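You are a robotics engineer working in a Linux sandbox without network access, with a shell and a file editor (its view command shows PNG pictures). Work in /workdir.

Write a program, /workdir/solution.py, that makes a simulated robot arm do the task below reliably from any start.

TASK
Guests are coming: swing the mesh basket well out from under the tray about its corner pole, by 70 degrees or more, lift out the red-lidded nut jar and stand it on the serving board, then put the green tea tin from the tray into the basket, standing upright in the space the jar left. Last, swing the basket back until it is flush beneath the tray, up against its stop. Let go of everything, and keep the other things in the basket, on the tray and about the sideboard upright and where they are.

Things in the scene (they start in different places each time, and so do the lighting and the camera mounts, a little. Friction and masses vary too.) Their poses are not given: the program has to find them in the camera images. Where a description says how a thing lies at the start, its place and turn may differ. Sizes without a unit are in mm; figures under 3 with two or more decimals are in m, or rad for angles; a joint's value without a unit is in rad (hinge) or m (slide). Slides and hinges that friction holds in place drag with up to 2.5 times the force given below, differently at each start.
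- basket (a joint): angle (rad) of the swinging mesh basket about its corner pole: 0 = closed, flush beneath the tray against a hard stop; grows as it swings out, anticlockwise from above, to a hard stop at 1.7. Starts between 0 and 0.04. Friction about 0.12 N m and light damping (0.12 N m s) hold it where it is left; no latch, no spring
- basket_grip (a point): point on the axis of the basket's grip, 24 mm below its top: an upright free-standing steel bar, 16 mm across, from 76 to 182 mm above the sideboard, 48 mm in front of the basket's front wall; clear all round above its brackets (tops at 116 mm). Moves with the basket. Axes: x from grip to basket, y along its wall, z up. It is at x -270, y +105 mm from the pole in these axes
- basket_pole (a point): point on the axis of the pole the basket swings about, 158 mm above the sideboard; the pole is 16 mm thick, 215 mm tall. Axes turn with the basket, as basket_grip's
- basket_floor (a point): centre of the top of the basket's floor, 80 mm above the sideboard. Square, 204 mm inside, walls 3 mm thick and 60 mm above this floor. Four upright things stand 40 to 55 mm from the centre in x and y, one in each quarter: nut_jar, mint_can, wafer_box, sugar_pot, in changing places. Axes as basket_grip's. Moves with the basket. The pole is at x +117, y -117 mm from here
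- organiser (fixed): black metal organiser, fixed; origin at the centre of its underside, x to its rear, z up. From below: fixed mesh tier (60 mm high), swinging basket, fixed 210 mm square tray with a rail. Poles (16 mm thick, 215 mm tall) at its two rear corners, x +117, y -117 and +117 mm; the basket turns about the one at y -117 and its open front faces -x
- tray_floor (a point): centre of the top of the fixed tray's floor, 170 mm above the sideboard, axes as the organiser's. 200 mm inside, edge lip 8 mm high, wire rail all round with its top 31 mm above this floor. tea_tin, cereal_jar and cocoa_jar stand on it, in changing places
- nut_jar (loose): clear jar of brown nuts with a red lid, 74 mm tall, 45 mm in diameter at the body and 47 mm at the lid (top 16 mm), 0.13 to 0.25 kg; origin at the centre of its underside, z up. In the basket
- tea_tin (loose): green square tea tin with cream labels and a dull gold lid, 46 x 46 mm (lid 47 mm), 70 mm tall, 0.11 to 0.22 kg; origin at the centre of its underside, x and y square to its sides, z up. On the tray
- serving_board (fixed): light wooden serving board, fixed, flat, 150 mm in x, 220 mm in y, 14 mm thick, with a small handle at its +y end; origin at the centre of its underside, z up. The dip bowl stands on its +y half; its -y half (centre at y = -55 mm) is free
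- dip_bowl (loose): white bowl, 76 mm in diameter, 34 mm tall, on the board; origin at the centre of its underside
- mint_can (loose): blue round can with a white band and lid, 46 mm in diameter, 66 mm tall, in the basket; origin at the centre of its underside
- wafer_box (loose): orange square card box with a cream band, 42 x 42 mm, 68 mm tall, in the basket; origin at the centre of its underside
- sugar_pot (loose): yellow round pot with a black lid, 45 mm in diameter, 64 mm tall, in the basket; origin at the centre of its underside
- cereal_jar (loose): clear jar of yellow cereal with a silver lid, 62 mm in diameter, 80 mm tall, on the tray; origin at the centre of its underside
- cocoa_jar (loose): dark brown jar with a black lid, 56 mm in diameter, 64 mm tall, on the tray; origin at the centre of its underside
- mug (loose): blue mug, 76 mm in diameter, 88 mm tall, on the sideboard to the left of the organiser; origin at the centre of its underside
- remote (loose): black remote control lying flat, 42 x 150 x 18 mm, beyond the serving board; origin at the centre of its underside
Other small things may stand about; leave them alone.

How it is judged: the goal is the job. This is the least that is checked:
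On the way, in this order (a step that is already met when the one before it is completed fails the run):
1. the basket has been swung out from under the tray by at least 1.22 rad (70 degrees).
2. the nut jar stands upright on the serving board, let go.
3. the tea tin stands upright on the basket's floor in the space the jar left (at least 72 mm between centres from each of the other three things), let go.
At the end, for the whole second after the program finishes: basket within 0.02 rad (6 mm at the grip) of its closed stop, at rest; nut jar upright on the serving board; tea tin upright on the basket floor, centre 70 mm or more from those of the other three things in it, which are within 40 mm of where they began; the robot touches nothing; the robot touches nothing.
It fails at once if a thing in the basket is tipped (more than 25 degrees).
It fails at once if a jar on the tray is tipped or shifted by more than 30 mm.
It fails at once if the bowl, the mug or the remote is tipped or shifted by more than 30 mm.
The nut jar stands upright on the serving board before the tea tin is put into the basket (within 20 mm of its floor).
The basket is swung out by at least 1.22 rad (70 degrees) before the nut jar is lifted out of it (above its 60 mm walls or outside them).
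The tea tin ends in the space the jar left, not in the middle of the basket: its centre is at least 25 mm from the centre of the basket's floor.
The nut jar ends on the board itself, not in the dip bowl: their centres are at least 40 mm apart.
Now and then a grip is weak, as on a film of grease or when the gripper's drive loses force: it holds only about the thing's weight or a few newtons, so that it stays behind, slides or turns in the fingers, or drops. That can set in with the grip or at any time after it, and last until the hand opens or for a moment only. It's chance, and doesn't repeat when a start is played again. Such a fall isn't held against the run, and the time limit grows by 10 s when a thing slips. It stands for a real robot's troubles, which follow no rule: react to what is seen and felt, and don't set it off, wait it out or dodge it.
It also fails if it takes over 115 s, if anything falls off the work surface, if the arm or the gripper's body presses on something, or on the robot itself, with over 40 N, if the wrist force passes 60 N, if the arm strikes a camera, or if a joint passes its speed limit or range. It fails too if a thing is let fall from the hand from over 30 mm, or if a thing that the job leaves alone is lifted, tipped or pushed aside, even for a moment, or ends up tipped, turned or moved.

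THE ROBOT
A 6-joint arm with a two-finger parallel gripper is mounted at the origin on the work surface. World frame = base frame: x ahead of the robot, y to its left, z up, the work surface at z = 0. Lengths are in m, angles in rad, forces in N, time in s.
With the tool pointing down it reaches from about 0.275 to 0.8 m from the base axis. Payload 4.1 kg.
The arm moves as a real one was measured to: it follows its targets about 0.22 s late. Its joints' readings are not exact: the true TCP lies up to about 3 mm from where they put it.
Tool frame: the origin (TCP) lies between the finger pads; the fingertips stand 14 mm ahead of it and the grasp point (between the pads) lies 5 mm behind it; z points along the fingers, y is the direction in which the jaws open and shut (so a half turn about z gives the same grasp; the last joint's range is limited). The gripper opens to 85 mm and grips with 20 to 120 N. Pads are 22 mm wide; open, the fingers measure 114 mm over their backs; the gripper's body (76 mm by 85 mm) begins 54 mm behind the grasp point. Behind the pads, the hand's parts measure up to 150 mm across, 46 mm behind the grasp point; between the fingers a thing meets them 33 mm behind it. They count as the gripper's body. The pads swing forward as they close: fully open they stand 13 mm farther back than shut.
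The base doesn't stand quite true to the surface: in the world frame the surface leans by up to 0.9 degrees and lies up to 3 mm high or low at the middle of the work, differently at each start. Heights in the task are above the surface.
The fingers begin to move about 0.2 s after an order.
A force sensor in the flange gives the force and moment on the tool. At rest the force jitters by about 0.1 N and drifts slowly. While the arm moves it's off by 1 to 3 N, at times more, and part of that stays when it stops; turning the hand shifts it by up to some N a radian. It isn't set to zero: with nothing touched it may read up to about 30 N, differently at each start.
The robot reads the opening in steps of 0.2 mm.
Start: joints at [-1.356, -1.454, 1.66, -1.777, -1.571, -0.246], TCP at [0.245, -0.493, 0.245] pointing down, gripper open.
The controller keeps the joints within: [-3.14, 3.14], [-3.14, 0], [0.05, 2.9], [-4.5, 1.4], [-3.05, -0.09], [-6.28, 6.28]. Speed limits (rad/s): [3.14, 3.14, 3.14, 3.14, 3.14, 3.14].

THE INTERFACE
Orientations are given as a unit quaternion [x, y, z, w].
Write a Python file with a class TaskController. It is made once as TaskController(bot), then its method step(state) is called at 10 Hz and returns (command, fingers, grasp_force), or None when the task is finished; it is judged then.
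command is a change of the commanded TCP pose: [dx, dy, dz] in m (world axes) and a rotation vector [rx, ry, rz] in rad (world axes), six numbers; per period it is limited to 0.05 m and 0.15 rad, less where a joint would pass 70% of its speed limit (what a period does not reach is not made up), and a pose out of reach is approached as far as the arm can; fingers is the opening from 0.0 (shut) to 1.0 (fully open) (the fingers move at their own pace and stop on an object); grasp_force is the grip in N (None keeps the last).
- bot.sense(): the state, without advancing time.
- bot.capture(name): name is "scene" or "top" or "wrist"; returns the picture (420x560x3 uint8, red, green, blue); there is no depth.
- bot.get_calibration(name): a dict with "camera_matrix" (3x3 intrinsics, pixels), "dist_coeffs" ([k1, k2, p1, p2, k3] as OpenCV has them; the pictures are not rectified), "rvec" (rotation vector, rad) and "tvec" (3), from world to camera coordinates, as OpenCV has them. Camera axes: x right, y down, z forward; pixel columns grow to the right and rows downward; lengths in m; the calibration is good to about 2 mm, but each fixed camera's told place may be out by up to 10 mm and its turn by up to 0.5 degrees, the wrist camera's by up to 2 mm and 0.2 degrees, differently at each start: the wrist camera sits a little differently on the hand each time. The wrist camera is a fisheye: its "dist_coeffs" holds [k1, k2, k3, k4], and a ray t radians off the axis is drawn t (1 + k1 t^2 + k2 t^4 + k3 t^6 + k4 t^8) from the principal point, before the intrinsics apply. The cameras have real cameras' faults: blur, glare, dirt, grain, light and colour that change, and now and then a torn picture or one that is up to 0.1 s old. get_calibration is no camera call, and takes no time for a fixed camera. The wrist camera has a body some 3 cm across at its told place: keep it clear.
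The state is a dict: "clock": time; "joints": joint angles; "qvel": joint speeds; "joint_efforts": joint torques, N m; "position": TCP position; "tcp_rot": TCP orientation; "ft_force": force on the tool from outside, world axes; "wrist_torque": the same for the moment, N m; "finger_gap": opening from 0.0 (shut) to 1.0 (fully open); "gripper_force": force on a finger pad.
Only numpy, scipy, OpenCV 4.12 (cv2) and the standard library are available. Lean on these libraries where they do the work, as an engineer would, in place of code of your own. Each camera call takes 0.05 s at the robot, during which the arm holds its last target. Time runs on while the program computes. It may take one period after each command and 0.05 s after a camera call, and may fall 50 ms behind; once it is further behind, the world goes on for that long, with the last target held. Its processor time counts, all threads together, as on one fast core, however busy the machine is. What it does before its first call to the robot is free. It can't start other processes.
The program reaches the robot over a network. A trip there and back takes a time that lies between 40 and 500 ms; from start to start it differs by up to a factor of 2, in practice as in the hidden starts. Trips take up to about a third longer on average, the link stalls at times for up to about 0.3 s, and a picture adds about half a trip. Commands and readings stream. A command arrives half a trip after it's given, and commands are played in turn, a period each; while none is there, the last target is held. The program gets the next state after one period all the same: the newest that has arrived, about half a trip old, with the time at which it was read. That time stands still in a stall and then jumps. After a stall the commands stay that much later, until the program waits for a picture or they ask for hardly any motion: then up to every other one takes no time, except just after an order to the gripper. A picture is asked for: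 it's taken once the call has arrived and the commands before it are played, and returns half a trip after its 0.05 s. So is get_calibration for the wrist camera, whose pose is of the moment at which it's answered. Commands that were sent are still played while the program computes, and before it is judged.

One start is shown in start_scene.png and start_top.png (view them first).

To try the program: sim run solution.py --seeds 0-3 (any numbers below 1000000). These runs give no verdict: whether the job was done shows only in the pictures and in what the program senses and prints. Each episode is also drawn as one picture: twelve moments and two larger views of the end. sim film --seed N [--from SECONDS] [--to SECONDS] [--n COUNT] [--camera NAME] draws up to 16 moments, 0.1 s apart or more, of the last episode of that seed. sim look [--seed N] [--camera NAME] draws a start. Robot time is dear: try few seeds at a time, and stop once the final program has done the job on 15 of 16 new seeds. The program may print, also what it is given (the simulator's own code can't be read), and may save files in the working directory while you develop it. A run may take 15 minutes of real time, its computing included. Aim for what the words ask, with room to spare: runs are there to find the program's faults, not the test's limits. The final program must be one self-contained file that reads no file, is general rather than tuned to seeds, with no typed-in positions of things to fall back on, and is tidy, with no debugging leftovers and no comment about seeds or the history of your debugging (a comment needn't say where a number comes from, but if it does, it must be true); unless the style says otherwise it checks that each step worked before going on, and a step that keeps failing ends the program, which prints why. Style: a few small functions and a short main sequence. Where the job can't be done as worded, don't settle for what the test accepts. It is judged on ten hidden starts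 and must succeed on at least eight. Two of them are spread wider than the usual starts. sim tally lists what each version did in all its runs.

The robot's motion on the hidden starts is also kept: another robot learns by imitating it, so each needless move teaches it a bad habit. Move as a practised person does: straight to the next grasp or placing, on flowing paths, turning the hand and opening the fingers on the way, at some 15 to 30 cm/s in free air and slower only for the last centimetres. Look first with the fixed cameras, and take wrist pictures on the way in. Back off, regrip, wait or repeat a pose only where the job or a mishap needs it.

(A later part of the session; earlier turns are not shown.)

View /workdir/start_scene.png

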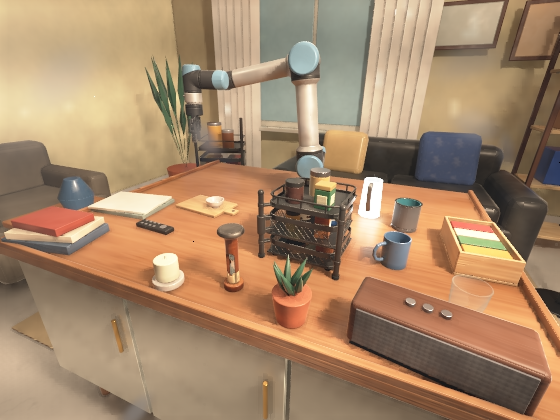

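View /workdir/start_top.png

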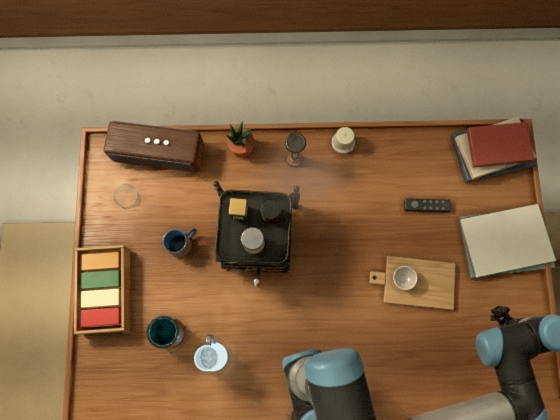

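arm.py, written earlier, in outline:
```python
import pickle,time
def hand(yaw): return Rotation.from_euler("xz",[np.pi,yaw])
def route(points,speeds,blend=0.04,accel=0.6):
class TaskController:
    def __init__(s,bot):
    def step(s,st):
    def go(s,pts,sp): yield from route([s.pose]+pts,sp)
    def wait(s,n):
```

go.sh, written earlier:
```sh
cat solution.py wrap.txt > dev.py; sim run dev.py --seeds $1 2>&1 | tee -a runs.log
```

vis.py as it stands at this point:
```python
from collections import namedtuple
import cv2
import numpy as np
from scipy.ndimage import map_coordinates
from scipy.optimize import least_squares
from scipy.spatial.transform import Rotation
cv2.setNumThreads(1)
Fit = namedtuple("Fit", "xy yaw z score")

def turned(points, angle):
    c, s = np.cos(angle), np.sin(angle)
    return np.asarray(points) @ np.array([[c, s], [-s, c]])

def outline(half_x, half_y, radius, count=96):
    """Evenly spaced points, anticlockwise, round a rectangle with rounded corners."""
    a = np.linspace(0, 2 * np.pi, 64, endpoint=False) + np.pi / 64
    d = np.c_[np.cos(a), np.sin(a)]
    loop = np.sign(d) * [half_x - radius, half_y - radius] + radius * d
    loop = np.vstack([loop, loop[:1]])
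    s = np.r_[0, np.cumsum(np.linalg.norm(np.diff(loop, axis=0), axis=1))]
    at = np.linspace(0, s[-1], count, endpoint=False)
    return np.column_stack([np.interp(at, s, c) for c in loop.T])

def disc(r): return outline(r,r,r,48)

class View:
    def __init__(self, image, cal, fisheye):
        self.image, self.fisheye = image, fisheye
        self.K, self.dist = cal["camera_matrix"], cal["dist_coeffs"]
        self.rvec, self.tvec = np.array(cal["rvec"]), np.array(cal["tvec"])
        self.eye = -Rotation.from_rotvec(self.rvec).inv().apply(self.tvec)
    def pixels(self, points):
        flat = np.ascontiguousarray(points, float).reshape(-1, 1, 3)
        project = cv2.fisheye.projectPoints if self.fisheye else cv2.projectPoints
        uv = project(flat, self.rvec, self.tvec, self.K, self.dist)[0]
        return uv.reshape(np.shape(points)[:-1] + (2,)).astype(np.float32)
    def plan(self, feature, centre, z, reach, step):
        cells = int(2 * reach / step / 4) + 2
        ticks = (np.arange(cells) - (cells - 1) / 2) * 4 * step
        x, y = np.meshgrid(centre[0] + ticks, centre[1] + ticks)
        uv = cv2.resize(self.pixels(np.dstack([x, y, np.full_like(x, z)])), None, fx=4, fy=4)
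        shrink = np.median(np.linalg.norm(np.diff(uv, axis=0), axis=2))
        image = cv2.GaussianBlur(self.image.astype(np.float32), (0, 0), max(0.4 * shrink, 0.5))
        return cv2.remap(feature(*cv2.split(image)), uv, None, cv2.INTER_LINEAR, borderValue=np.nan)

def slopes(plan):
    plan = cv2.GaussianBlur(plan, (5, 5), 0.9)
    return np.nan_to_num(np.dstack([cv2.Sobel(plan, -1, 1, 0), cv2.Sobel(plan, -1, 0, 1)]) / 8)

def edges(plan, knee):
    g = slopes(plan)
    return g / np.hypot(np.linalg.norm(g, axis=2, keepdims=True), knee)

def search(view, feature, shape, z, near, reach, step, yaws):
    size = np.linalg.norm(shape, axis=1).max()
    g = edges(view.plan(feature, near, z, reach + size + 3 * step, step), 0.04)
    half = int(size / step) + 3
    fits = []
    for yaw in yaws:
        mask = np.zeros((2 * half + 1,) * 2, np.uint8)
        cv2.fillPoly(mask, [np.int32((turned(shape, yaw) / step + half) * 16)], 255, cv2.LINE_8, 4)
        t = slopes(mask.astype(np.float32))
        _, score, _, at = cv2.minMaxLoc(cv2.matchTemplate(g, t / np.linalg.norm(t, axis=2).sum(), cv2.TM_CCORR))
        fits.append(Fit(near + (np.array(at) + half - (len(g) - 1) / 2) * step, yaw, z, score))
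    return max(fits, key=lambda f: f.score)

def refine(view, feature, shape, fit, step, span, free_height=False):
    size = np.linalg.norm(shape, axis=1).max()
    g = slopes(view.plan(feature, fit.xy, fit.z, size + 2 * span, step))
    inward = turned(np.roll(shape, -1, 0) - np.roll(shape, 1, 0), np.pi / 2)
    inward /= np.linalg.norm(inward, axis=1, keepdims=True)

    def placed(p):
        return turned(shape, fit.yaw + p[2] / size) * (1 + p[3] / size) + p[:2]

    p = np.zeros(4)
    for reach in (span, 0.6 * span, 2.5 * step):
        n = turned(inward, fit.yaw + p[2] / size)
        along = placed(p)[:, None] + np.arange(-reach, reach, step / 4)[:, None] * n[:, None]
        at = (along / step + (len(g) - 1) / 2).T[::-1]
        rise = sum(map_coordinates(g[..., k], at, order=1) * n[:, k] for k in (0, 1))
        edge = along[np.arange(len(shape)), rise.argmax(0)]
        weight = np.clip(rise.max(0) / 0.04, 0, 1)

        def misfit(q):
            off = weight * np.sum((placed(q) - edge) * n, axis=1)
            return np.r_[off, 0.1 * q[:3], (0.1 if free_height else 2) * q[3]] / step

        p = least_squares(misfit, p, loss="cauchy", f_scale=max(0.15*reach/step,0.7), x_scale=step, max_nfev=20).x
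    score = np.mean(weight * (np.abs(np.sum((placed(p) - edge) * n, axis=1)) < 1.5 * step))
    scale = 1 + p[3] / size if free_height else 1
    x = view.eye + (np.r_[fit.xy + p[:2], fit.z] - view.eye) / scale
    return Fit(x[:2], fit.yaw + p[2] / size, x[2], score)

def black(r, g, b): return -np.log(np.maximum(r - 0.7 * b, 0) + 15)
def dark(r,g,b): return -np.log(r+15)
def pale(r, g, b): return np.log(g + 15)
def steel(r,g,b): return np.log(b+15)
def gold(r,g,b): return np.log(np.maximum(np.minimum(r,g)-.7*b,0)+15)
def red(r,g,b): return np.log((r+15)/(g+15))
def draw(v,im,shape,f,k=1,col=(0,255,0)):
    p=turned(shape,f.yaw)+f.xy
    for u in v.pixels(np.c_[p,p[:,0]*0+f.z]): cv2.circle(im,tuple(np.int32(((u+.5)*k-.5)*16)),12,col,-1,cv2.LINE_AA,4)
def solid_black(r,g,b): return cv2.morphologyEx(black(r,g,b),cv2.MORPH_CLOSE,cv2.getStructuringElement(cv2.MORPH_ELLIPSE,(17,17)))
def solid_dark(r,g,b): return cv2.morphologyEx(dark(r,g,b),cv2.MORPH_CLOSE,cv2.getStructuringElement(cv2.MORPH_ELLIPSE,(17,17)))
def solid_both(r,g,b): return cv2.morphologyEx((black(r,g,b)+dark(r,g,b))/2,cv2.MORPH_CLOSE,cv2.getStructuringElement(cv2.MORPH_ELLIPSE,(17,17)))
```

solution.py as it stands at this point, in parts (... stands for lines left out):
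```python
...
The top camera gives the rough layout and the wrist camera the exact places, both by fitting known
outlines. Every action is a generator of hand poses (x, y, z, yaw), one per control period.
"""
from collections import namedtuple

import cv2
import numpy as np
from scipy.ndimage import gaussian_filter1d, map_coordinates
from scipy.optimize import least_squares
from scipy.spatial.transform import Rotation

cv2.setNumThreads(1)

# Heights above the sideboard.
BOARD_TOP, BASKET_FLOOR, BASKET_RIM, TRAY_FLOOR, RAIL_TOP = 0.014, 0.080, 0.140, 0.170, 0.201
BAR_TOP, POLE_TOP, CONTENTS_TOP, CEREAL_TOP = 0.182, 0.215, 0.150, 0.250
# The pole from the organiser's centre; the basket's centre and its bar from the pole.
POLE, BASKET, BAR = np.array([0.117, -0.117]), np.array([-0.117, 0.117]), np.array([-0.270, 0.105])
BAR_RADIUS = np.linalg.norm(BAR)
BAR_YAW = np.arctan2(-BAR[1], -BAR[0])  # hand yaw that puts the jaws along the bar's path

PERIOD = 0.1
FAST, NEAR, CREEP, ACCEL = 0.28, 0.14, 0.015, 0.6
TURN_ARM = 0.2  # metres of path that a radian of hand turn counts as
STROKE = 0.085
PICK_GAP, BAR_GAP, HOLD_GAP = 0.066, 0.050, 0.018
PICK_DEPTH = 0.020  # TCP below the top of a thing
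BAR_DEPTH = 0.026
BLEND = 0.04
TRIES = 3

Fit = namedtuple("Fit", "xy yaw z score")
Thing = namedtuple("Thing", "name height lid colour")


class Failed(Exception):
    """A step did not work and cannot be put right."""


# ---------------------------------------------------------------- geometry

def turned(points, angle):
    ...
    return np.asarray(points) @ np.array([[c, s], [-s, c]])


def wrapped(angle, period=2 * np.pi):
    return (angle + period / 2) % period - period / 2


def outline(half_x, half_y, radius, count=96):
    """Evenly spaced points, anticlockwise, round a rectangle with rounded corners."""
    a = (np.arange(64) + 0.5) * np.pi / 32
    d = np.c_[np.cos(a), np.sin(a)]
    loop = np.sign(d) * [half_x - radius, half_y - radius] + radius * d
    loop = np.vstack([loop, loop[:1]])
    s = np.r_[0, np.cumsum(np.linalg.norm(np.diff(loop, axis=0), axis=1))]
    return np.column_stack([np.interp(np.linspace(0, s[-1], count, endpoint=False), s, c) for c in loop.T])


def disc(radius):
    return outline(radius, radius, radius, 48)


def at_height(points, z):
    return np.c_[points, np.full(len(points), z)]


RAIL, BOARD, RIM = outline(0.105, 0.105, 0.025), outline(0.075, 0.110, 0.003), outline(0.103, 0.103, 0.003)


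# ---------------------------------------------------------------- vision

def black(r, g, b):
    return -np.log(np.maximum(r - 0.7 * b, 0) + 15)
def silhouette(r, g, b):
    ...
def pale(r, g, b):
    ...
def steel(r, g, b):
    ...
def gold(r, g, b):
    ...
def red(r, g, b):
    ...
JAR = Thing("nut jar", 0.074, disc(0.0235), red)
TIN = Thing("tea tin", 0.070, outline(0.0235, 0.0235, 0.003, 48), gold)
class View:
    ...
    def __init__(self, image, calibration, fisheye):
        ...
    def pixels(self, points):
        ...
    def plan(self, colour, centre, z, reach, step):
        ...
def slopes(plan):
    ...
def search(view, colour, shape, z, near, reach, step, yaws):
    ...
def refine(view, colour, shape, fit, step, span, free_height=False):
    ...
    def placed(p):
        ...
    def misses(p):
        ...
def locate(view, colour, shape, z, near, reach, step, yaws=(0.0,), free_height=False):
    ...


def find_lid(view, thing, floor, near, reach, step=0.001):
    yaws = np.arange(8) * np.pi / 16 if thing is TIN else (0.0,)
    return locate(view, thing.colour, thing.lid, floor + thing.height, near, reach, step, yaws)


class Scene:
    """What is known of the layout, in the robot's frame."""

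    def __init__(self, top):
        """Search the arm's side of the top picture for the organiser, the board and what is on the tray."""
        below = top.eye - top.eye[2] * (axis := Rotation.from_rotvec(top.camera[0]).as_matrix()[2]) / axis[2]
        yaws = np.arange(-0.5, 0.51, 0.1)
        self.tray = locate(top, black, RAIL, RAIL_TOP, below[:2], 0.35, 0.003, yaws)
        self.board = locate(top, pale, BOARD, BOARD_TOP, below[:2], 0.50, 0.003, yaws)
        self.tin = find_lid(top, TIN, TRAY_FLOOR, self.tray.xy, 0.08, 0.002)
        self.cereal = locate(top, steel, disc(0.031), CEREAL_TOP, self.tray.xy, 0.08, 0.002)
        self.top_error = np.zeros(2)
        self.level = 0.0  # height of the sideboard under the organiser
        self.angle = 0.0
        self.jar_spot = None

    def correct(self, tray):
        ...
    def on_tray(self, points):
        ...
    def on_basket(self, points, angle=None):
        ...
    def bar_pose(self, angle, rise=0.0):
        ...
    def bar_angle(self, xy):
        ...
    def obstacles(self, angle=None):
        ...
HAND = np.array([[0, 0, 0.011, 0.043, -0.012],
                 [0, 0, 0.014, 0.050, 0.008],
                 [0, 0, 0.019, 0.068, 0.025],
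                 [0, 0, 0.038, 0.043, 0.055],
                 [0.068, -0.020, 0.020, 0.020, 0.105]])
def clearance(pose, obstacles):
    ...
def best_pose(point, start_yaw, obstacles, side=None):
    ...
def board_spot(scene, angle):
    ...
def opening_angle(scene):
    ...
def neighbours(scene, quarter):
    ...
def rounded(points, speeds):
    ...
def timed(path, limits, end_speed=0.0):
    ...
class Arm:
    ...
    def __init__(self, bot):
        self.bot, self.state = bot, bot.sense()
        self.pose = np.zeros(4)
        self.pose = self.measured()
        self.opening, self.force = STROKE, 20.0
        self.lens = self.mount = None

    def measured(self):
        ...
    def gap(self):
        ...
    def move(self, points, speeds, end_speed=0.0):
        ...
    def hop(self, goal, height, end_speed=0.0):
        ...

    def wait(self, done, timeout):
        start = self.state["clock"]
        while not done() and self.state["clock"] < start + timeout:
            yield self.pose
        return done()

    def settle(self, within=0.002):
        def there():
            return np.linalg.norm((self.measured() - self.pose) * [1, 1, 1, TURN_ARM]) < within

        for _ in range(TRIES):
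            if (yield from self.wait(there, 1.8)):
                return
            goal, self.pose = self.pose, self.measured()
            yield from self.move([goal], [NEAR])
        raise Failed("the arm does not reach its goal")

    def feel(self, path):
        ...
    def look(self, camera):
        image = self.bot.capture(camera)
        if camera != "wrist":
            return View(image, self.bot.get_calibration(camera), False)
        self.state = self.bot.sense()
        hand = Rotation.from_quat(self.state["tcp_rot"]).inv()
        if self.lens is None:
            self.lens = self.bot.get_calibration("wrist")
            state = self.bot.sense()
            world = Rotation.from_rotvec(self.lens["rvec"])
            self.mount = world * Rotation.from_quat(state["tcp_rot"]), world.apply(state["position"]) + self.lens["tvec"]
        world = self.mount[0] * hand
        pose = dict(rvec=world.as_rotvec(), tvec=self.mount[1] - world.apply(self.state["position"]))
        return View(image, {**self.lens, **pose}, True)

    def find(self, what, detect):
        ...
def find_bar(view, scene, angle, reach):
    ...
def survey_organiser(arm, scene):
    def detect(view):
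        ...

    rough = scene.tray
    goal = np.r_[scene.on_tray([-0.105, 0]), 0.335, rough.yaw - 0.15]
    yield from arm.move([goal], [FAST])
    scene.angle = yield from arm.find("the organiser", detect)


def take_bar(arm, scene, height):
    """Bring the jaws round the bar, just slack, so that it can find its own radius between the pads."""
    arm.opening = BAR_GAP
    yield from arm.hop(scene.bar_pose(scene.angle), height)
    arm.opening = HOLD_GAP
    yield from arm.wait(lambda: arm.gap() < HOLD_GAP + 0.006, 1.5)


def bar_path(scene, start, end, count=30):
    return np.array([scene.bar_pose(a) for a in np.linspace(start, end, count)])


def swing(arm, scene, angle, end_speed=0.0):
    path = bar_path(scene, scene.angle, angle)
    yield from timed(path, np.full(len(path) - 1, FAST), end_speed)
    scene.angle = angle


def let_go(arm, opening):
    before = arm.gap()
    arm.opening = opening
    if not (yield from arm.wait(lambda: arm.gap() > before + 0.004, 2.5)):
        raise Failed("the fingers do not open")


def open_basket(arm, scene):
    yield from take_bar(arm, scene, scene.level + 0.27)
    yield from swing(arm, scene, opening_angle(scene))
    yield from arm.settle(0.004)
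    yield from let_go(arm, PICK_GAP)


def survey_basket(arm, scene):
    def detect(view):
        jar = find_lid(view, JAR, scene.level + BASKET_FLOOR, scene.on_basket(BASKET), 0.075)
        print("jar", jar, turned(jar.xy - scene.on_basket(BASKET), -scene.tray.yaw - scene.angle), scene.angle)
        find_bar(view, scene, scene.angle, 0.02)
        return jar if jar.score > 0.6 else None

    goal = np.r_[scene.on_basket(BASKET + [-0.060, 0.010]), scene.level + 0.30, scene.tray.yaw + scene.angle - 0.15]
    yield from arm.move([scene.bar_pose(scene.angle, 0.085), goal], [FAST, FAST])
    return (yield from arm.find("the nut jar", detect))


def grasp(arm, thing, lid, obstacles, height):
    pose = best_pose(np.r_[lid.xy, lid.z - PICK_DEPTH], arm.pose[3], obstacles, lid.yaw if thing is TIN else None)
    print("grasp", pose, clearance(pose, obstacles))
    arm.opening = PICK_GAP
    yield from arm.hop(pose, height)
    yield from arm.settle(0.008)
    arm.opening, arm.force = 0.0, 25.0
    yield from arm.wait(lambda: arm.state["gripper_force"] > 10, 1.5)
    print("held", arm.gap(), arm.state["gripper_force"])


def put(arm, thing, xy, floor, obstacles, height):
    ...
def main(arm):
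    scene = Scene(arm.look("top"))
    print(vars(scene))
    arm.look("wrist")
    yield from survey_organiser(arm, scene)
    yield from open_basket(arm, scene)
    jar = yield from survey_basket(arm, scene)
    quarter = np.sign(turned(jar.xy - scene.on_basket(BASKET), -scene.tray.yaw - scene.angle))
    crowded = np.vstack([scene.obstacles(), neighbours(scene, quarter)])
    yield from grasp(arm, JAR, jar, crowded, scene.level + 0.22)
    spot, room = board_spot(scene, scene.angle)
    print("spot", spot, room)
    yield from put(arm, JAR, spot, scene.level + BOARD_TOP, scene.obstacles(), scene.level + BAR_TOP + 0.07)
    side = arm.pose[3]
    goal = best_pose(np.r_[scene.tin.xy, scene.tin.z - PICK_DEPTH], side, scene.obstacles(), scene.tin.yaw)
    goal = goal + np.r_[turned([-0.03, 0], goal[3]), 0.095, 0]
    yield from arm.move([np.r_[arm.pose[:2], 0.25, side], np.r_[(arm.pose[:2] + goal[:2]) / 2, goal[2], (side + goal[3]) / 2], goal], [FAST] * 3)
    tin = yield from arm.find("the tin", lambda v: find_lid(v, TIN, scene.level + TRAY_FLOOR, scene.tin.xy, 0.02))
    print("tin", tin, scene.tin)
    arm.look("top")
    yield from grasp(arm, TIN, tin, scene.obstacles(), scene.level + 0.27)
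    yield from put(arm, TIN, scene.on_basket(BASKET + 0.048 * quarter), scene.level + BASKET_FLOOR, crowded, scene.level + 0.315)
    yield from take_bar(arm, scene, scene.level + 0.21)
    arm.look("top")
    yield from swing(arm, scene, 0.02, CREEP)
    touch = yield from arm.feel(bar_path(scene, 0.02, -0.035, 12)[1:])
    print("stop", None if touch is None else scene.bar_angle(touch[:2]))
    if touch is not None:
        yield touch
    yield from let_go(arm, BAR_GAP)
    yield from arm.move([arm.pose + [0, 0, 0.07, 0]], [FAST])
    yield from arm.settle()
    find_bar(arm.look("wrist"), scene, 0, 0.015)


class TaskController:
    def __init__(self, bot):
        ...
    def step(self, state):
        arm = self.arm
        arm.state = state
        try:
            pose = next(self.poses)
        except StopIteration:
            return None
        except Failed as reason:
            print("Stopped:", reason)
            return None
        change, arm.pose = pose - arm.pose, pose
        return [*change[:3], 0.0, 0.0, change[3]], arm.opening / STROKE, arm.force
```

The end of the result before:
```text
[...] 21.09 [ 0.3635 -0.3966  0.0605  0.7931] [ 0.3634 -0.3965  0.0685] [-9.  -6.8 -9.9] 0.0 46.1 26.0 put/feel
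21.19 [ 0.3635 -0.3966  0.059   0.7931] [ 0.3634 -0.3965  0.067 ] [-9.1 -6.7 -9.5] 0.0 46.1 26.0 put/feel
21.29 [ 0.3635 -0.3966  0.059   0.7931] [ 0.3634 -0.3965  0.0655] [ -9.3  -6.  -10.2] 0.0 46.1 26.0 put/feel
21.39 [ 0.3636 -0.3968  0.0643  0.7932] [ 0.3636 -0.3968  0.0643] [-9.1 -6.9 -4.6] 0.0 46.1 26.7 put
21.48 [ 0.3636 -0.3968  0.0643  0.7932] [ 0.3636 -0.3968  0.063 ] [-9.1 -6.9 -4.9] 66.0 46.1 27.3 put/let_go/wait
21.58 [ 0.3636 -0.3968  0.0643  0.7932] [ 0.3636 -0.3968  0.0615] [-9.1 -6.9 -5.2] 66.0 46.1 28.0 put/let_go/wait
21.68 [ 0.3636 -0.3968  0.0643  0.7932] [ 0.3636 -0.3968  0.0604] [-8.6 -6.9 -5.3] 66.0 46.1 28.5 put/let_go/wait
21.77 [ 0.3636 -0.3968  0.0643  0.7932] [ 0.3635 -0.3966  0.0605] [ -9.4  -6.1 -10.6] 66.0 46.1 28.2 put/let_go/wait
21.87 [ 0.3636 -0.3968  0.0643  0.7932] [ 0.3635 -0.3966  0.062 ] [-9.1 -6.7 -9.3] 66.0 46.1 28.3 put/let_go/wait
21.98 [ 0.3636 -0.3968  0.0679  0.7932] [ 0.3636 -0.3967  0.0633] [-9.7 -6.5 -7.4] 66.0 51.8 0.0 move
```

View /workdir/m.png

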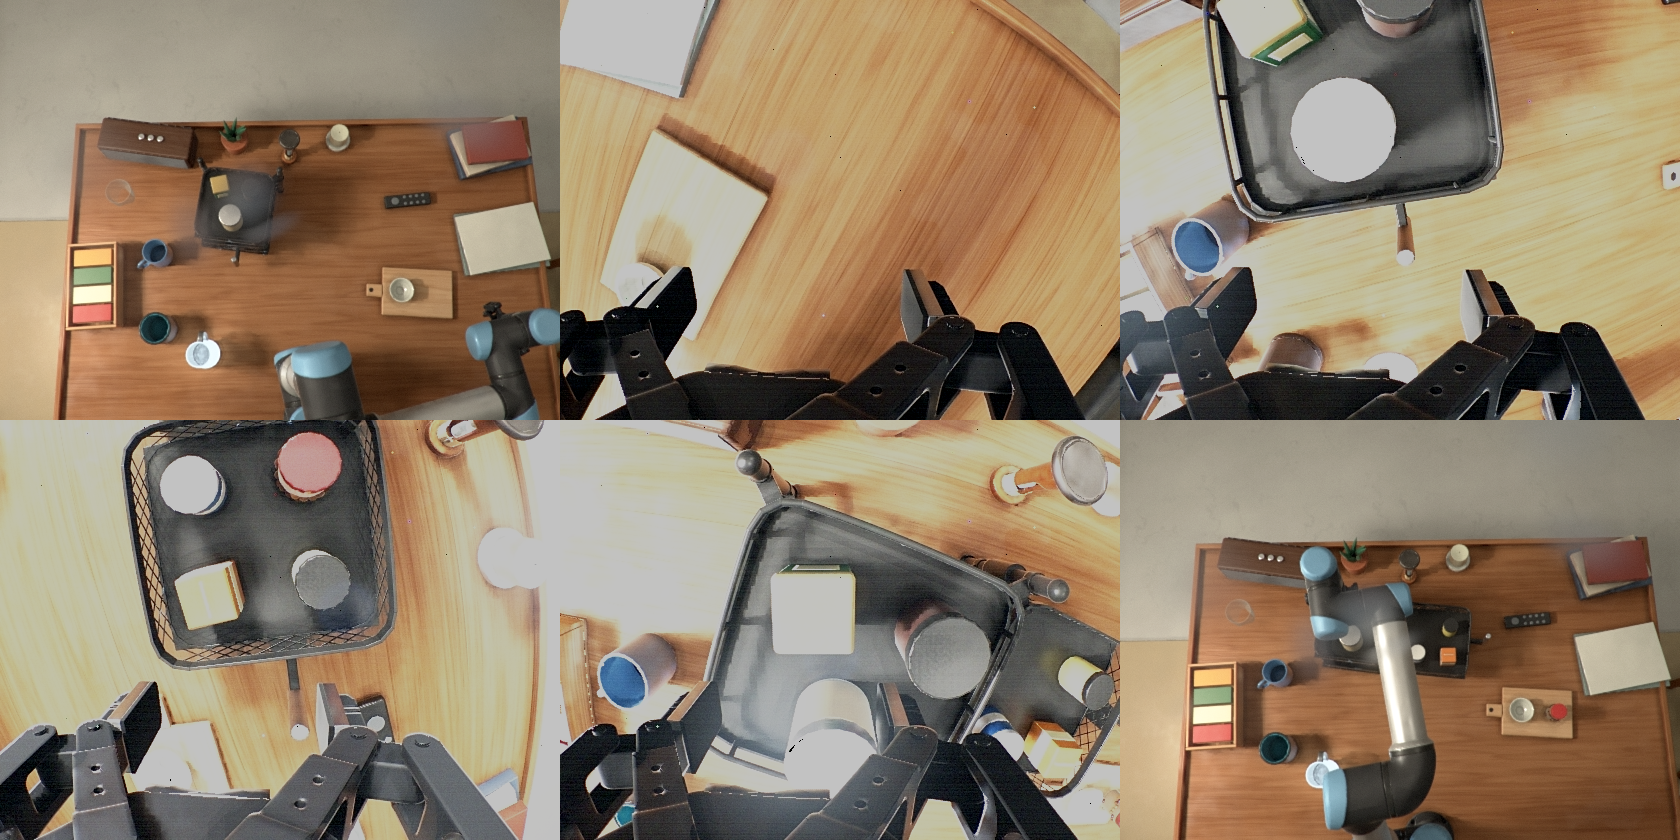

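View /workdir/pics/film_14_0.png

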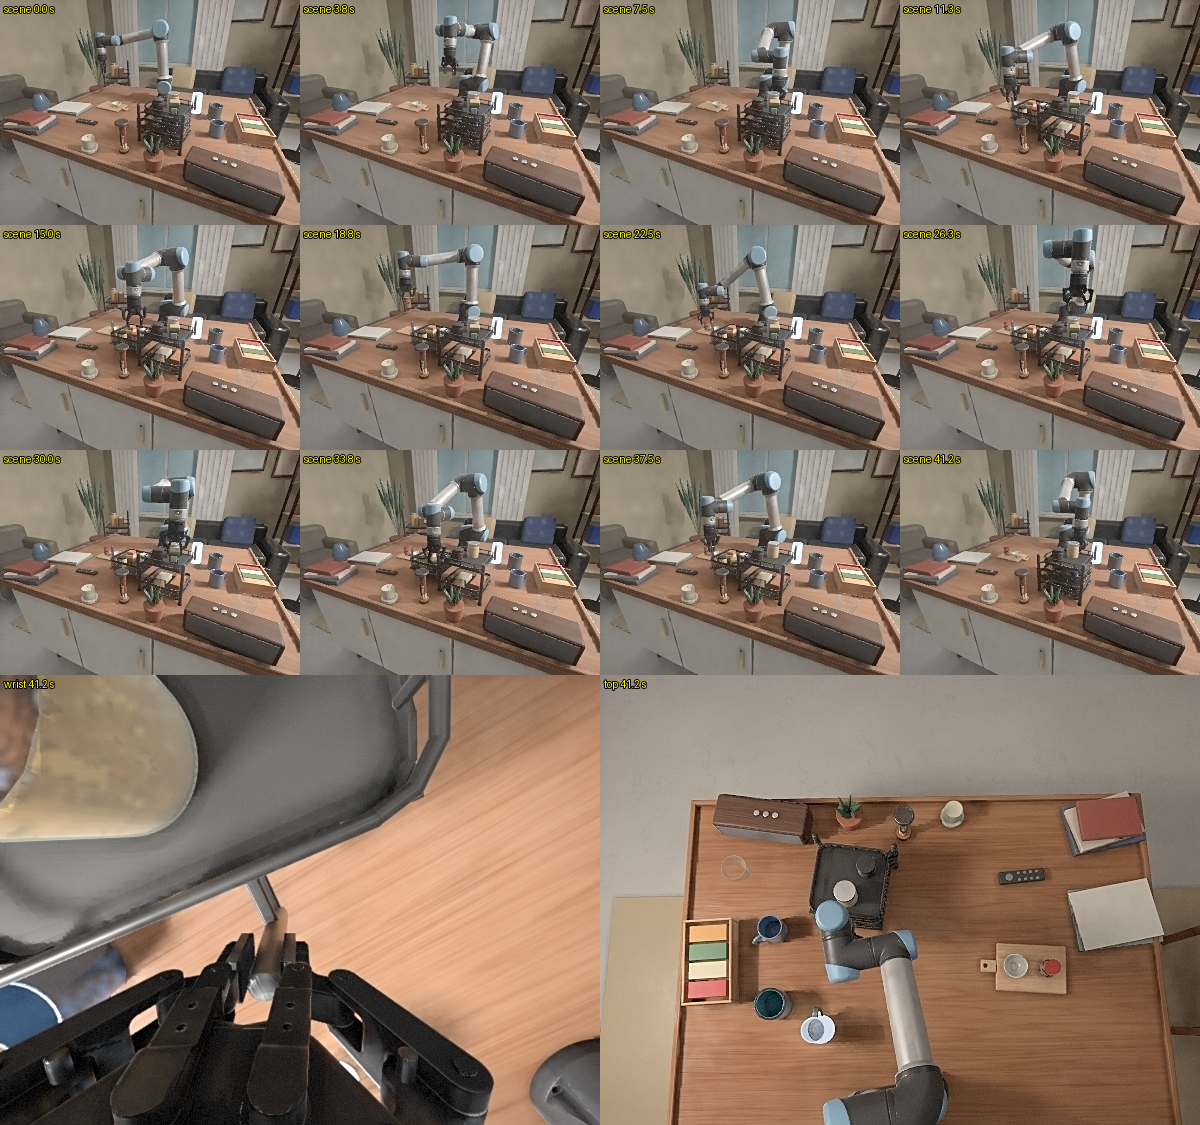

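```bash
cd /workdir; python3 - <<'E'
s=open('solution.py').read()
def between(a,b,new):
    global s
    i=s.index(a); j=s.index(b,i); s=s[:i]+new+s[j:]
between('def outline(','def disc','''def resampled(corners, count):
    """Evenly spaced points round a polygon."""
    loop = np.vstack([corners, corners[:1]])
    s = np.r_[0, np.cumsum(np.linalg.norm(np.diff(loop, axis=0), axis=1))]
    return np.column_stack([np.interp(np.linspace(0, s[-1], count, endpoint=False), s, c) for c in loop.T])


def outline(half_x, half_y, radius, count=96):
    """Points, anticlockwise, round a rectangle with rounded corners."""
    a = (np.arange(64) + 0.5) * np.pi / 32
    d = np.c_[np.cos(a), np.sin(a)]
    return resampled(np.sign(d) * [half_x - radius, half_y - radius] + radius * d, count)


''')
s=s.replace("outline(0.103, 0.103, 0.003)","outline(0.103, 0.103, 0.02)")
s=s.replace("from scipy.ndimage import gaussian_filter1d, map","from scipy.ndimage import map").replace("from scipy.spatial.t","from scipy.spatial import ConvexHull\nfrom scipy.spatial.t")
between('class Scene','        self.tin = find_lid','''def find_organiser(top, near, yaws):
    """From above, the lower tiers show beside the tray, so the outline is that of top and foot together."""
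    rough = search(top, black, RAIL, RAIL_TOP, near, 0.35, 0.006, yaws)
    eye = turned(top.eye[:2] - rough.xy, -rough.yaw)
    both = np.vstack([RAIL, RAIL + (eye - RAIL) * RAIL_TOP / top.eye[2]])
    return refine(top, black, resampled(both[ConvexHull(both).vertices], 96), rough, 0.003, 0.015)


class Scene:
    """What is known of the layout, in the robot's frame."""

    def __init__(self, top):
        axis = Rotation.from_rotvec(top.camera[0]).as_matrix()[2]
        middle = (top.eye - axis * top.eye[2] / axis[2])[:2]
        yaws = np.arange(-0.5, 0.51, 0.1)
        self.tray = find_organiser(top, middle, yaws)
        self.board = locate(top, pale, BOARD, BOARD_TOP, middle, 0.50, 0.003, yaws)
''')
s=s.replace('''        self.lens = self.mount = None
''','''        self.lens = bot.get_calibration("wrist")
        world = Rotation.from_rotvec(self.lens["rvec"])
        self.mount = (world * Rotation.from_quat(self.state["tcp_rot"]),
                      world.apply(self.state["position"]) + self.lens["tvec"])
''')
between('        if self.lens is None','        world = self.mount[0]','')
between('    def wait(','    def settle','''    def hold(self, periods):
        yield from [self.pose] * periods

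    def wait(self, done, timeout):
        start = self.state["clock"]
        while not done() and self.state["clock"] < start + timeout:
            yield self.pose
        return done()

''')
between('    def feel(','    def look','''    def feel(self, goal, lead):
        """Creep to a goal until something resists; returns the pose of the touch, or None.

        The command stays within lead of the last reading, which bounds the push however late that is.
        """
        start, length = self.pose, np.linalg.norm((goal - self.pose)[:3])
        heading = (goal - start) / length
        sent, free, deadline = 0.0, [], self.state["clock"] + 8
        while self.state["clock"] < deadline:
            gone = (self.measured() - start)[:3] @ heading[:3]
            push = -self.state["ft_force"] @ heading[:3]
            if gone < 0 or not free:
                free.append(push)
            if gone > -lead and push > np.median(free[-4:]) + TOUCH:
                return self.measured()
            if gone > length - 0.0005:
                break
            sent = np.clip(gone + lead, sent, min(sent + CREEP * PERIOD, length))
            yield start + sent * heading
        return None

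''')
s=s.replace("TRIES = 3","TOUCH = 4.0\nTRIES = 3").replace("0.28, 0.14, 0.015, 0.6","0.28, 0.16, 0.018, 0.6")
s=s.replace('''class Failed''','''class Slipped(Exception):
    """The hand has lost what it carried."""


class Failed''')
between('def take_bar','def survey_basket','''def take_bar(arm, scene, height):
    """Bring the jaws round the bar, just slack, so that it can find its own radius between the pads."""
    yield from arm.hop(scene.bar_pose(scene.angle), height)
    arm.opening = HOLD_GAP
    yield from arm.hold(2)


def swing(arm, scene, angle):
    path = np.array([scene.bar_pose(a) for a in np.linspace(scene.angle, angle, 40)])
    yield from timed(path, np.full(len(path) - 1, FAST))
    scene.angle = angle


def let_go(arm, opening):
    arm.opening = opening
    yield from arm.hold(3)


def open_basket(arm, scene):
    arm.opening = BAR_GAP
    yield from take_bar(arm, scene, scene.level + 0.27)
    yield from arm.hold(2)
    yield from swing(arm, scene, opening_angle(scene))
    yield from arm.hold(2)
    yield from let_go(arm, PICK_GAP)


''')
between('    yield from arm.settle(0.008)','def main','''    yield from arm.hold(1)
    arm.opening = 0.0
    yield from arm.hold(4)


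def holding(arm, poses):
    for pose in poses:
        if arm.gap() < 0.038:
            raise Slipped
        yield pose


def put(arm, thing, xy, floor, obstacles, height):
    pose = best_pose(np.r_[xy, floor + thing.height - PICK_DEPTH], arm.pose[3], obstacles)
    print("put", pose, clearance(pose, obstacles))
    lift = np.array([0, 0, 0.009, 0])
    yield from holding(arm, arm.hop(pose + lift, height, CREEP))
    touch = yield from arm.feel(pose - lift, 0.006)
    print("touch", None if touch is None else touch - pose, arm.gap())
    yield from let_go(arm, PICK_GAP)


''')
between('    arm.look("wrist")\n','    yield from survey_org','')
between('    yield from swing(arm, scene, 0.02','    yield from let_go(arm, BAR','''    yield from swing(arm, scene, 0.008)
    touch = yield from arm.feel(scene.bar_pose(-0.035), 0.0018)
    print("stop", None if touch is None else scene.bar_angle(touch[:2]))
''')
s=s.replace('''        except Failed as''','''        except Slipped:
            print("SLIPPED", state["clock"], arm.measured())
            self.poses = after(arm)
            pose = arm.pose
        except Failed as''')
s=s.replace('''class TaskController''','''def after(arm):
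    p = arm.measured()
    arm.opening = STROKE
    yield from arm.move([np.r_[p[:2] - turned([0.04, 0], p[3]), 0.32, p[3]]], [FAST])
    yield from arm.settle()
    arm.look("wrist"), arm.look("top")


class TaskController''')
s=s.replace("STROKE, 20.0","STROKE, 30.0")
open('solution.py','w').write(s)
E
rm data/run_*; time bash go.sh 0-3 | cut -c1-420
```

```text
seed 0: ran (43.17 s, 0.34 s of it while the program computed)
  peaks (forces smoothed over 0.04 s; joint_speed as a share of its limit): {'wrist_N': 49.91, 'joint_speed': 0.43}
  printed:
    /workdir/data/run_218110_cfa6.pkl
    {'tray': Fit(xy=array([0.6194, 0.2052]), yaw=-0.14662866528037577, z=0.20100000000000007, score=0.9127678327459239), 'board': Fit(xy=array([ 0.3697, -0.3463]), yaw=-0.08014689593560045, z=0.014000000000000012, score=1.0), 'tin': Fit(xy=array([0.6704, 0.245 ]), yaw=0.20104995648997848, z=0.24, score=1.0), 'cereal': Fit(xy=array([0.5761, 0.2148]), yaw=0.005268831575661861, z=0.25, score=0.9791666666666666), 'top_er
    tray Fit(xy=array([0.6091, 0.205 ]), yaw=-0.15599327774456118, z=0.20089725022430388, score=0.5520833333333334)
    bar Fit(xy=array([0.4515, 0.2104]), yaw=0.8568682297850218, z=0.18189725022430386, score=0.8858895973588788) 0.02714814519422617 0.0008868979330592386
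    jar Fit(xy=array([0.6324, 0.0163]), yaw=-0.00159521007256865, z=0.15389725022430384, score=0.9583333333333334) [ 0.0545 -0.0492] 1.62
    bar Fit(xy=array([ 0.5738, -0.1803]), yaw=-0.8497387969649621, z=0.18189725022430386, score=0.875) 1.6120410931977016 -0.005317805370787687
    grasp [0.6324 0.0163 0.1339 0.7904] 0.006310250086239867
    spot [ 0.355  -0.4013] 0.045
    put [ 0.355  -0.4013  0.0679  0.7904] 0.21059633534426556
    touch [-0.0001  0.0001 -0.0029 -0.    ] 0.04586416861826698
    tin Fit(xy=array([0.6607, 0.2434]), yaw=0.1915580131126922, z=0.2398972502243039, score=0.8541666666666666) Fit(xy=array([0.6601, 0.2448]), yaw=0.20104995648997848, z=0.24, score=1.0)
    grasp [0.6607 0.2434 0.2199 0.1916] 0.01657790313154882
    put [0.6306 0.0099 0.1299 0.7152] 0.009089074398672814
    touch [ 0.0002 -0.0001 -0.0017 -0.    ] 0.04634192037470727
    stop (-0.011022068008916705, -6.137483640017427e-05)
    bar Fit(xy=array([0.4563, 0.2182]), yaw=0.8583381305210097, z=0.18189725022430386, score=0.9272860847526911) -0.004058567991471456 0.0005300007469479784
seed 1: ran (40.18 s, 0.38 s of it while the program computed)
  peaks (forces smoothed over 0.04 s; joint_speed as a share of its limit): {'wrist_N': 47.15, 'joint_speed': 0.43}
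  printed:
    /workdir/data/run_218110_0108.pkl
    {'tray': Fit(xy=array([0.5372, 0.2392]), yaw=0.13423342173638242, z=0.20100000000000007, score=0.90625), 'board': Fit(xy=array([ 0.3546, -0.2906]), yaw=0.07259897899698528, z=0.014000000000000012, score=0.9690804073082594), 'tin': Fit(xy=array([0.5013, 0.238 ]), yaw=0.15956492409284703, z=0.24, score=1.0), 'cereal': Fit(xy=array([0.5938, 0.2006]), yaw=0.19043757978317832, z=0.25, score=1.0), 'top_error': array([0
    tray Fit(xy=array([0.5493, 0.2247]), yaw=0.12420121110119225, z=0.19826927093728236, score=0.4570131439508424)
    bar Fit(xy=array([0.3976, 0.1905]), yaw=-0.8626560870177359, z=0.17926927093728234, score=0.9583333333333334) 0.0123829516749626 0.0005073155093565651
    jar Fit(xy=array([0.5328, 0.031 ]), yaw=-0.0026964751720885832, z=0.15126927093728237, score=1.0) [0.0517 0.0438] 1.62
    bar Fit(xy=array([ 0.621 , -0.1572]), yaw=-0.9841692743660692, z=0.17926927093728234, score=0.8233762841904774) 1.610564760538011 -0.0032459470929608325
    grasp [0.5328 0.031  0.1313 1.7251] 0.009000000000000036
    spot [ 0.3707 -0.3599] 0.045
    put [ 0.3707 -0.3599  0.0653  1.7251] 0.18242602697136842
    touch [-0.0001  0.0001  0.0028  0.    ] 0.04586416861826698
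    tin Fit(xy=array([0.5081, 0.224 ]), yaw=0.1515530922589354, z=0.23726927093728237, score=0.8125) Fit(xy=array([0.5134, 0.2235]), yaw=0.15956492409284703, z=0.24, score=1.0)
    grasp [0.5081 0.224  0.2173 0.1516] 0.0338974670282275
    put [0.5293 0.0267 0.1273 0.937 ] 0.009609441534442294
    touch [ 0.     -0.0001  0.0041  0.0001] 0.04634192037470727
    stop (-0.0037198729412956295, -8.899700273851119e-05)
    bar Fit(xy=array([0.3998, 0.1945]), yaw=-0.9255822843115562, z=0.17926927093728234, score=0.8958333333333334) -0.0028660914548582035 -0.0005956483214302755
seed 2: ran (42.34 s, 0.37 s of it while the program computed)
  peaks (forces smoothed over 0.04 s; joint_speed as a share of its limit): {'wrist_N': 43.79, 'joint_speed': 0.42}
  printed:
    /workdir/data/run_218110_47d6.pkl
    {'tray': Fit(xy=array([0.6171, 0.2508]), yaw=-0.11870822134498554, z=0.20100000000000007, score=0.8020833333333334), 'board': Fit(xy=array([ 0.532 , -0.3273]), yaw=-0.03211252692551499, z=0.014000000000000012, score=0.9576764467929024), 'tin': Fit(xy=array([0.6577, 0.1991]), yaw=-0.12268728888771951, z=0.24, score=0.875), 'cereal': Fit(xy=array([0.6704, 0.2921]), yaw=0.004600065416447535, z=0.25, score=0.91666666
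    tray Fit(xy=array([0.6028, 0.2471]), yaw=-0.13381887599764253, z=0.19833900303844187, score=0.49760964363277)
    bar Fit(xy=array([0.4455, 0.2509]), yaw=0.5080319483694651, z=0.17933900303844186, score=0.5912830733855199) 0.021008554809845464 0.0013246087082189884
    jar Fit(xy=array([ 0.6233, -0.0367]), yaw=8.10651206554745e-05, z=0.15133900303844183, score=0.9375) [-0.0414 -0.0503] 1.62
    bar Fit(xy=array([ 0.5762, -0.1375]), yaw=0.8877220107421184, z=0.17933900303844186, score=0.9791666666666666) 1.610785267130943 -0.006554881178231775
    grasp [ 0.6233 -0.0367  0.1313  0.6817] 0.008929072929014839
    spot [ 0.5159 -0.3859] 0.045
    put [ 0.5159 -0.3859  0.0653  0.6817] 0.17811516127302332
    touch [ 0.0001 -0.0001 -0.0037  0.0001] 0.04586416861826698
    tin Fit(xy=array([0.646 , 0.1974]), yaw=1.4108982689021543, z=0.23733900303844188, score=1.0) Fit(xy=array([0.6434, 0.1954]), yaw=-0.12268728888771951, z=0.24, score=0.875)
    grasp [0.646  0.1974 0.2173 1.4109] 0.014117110655204036
    put [ 0.6204 -0.043   0.1273  0.7564] 0.007589268551439805
    touch [-0.0001  0.0001 -0.0023  0.    ] 0.04634192037470727
    stop (-0.012219026211579944, -5.8575954367812155e-05)
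    bar Fit(xy=array([0.4506, 0.2566]), yaw=-0.9617338411098664, z=0.17933900303844186, score=0.8388382849615406) -0.00475752071660807 -0.00042616753289714815
seed 3: stopped at 29.85 s: the force at the wrist passed 60 N (29.85 s, 0.28 s of it while the program computed)
  peaks (forces smoothed over 0.04 s; joint_speed as a share of its limit): {'wrist_N': 60.55, 'joint_speed': 0.44}
  printed:
    /workdir/data/run_218110_9c16.pkl
    {'tray': Fit(xy=array([0.5126, 0.2346]), yaw=0.01583448658324637, z=0.20100000000000007, score=0.8854166666666666), 'board': Fit(xy=array([ 0.4904, -0.2309]), yaw=-0.13978529735182277, z=0.014000000000000012, score=1.0), 'tin': Fit(xy=array([0.4677, 0.2393]), yaw=-0.004729466811055399, z=0.24, score=0.9166666666666666), 'cereal': Fit(xy=array([0.5562, 0.2845]), yaw=0.0009469962082157465, z=0.25, score=0.979166666
    tray Fit(xy=array([0.513, 0.243]), yaw=0.011919144041629208, z=0.19489572248330822, score=0.53125)
    bar Fit(xy=array([0.361 , 0.2289]), yaw=-0.920832822333646, z=0.1758957224833082, score=1.0) -0.00018147325733334184 -0.000815954618969883
    jar Fit(xy=array([0.4756, 0.0532]), yaw=-0.011315866267817196, z=0.14789572248330823, score=0.9791666666666666) [0.0525 0.043 ] 1.62
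    bar Fit(xy=array([ 0.5442, -0.1425]), yaw=-0.3778759424325978, z=0.1758957224833082, score=0.5416666666666666) 1.6170404503559401 -0.00607736894844374
    grasp [0.4756 0.0532 0.1279 1.6128] 0.009000000000000036
    spot [ 0.4831 -0.277 ] 0.045
    put [ 0.4831 -0.277   0.0619  1.6128] 0.037553977858953314
    touch [-0.0001 -0.     -0.0012 -0.    ] 0.04586416861826698
    tin Fit(xy=array([0.4662, 0.2489]), yaw=-0.009878730069914729, z=0.23389572248330823, score=0.9791666666666666) Fit(xy=array([0.4681, 0.2477]), yaw=-0.004729466811055399, z=0.24, score=0.9166666666666666)
    grasp [0.4662 0.2489 0.2139 3.1317] 0.032639735412179745
    put [0.4709 0.0484 0.1239 2.4772] 0.007939835063545082
    touch [ 0.0002 -0.0002 -0.0005 -0.0001] 0.04634192037470727
seed 0 drawn, picture: /workdir/pics/film_18_0.png
seed 1 drawn, picture: /workdir/pics/film_18_1.png
seed 2 drawn, picture: /workdir/pics/film_18_2.png
seed 3 drawn, picture: /workdir/pics/film_18_3.png
4 run

real	1m54.476s
user	0m0.081s
sys	0m0.033s
```

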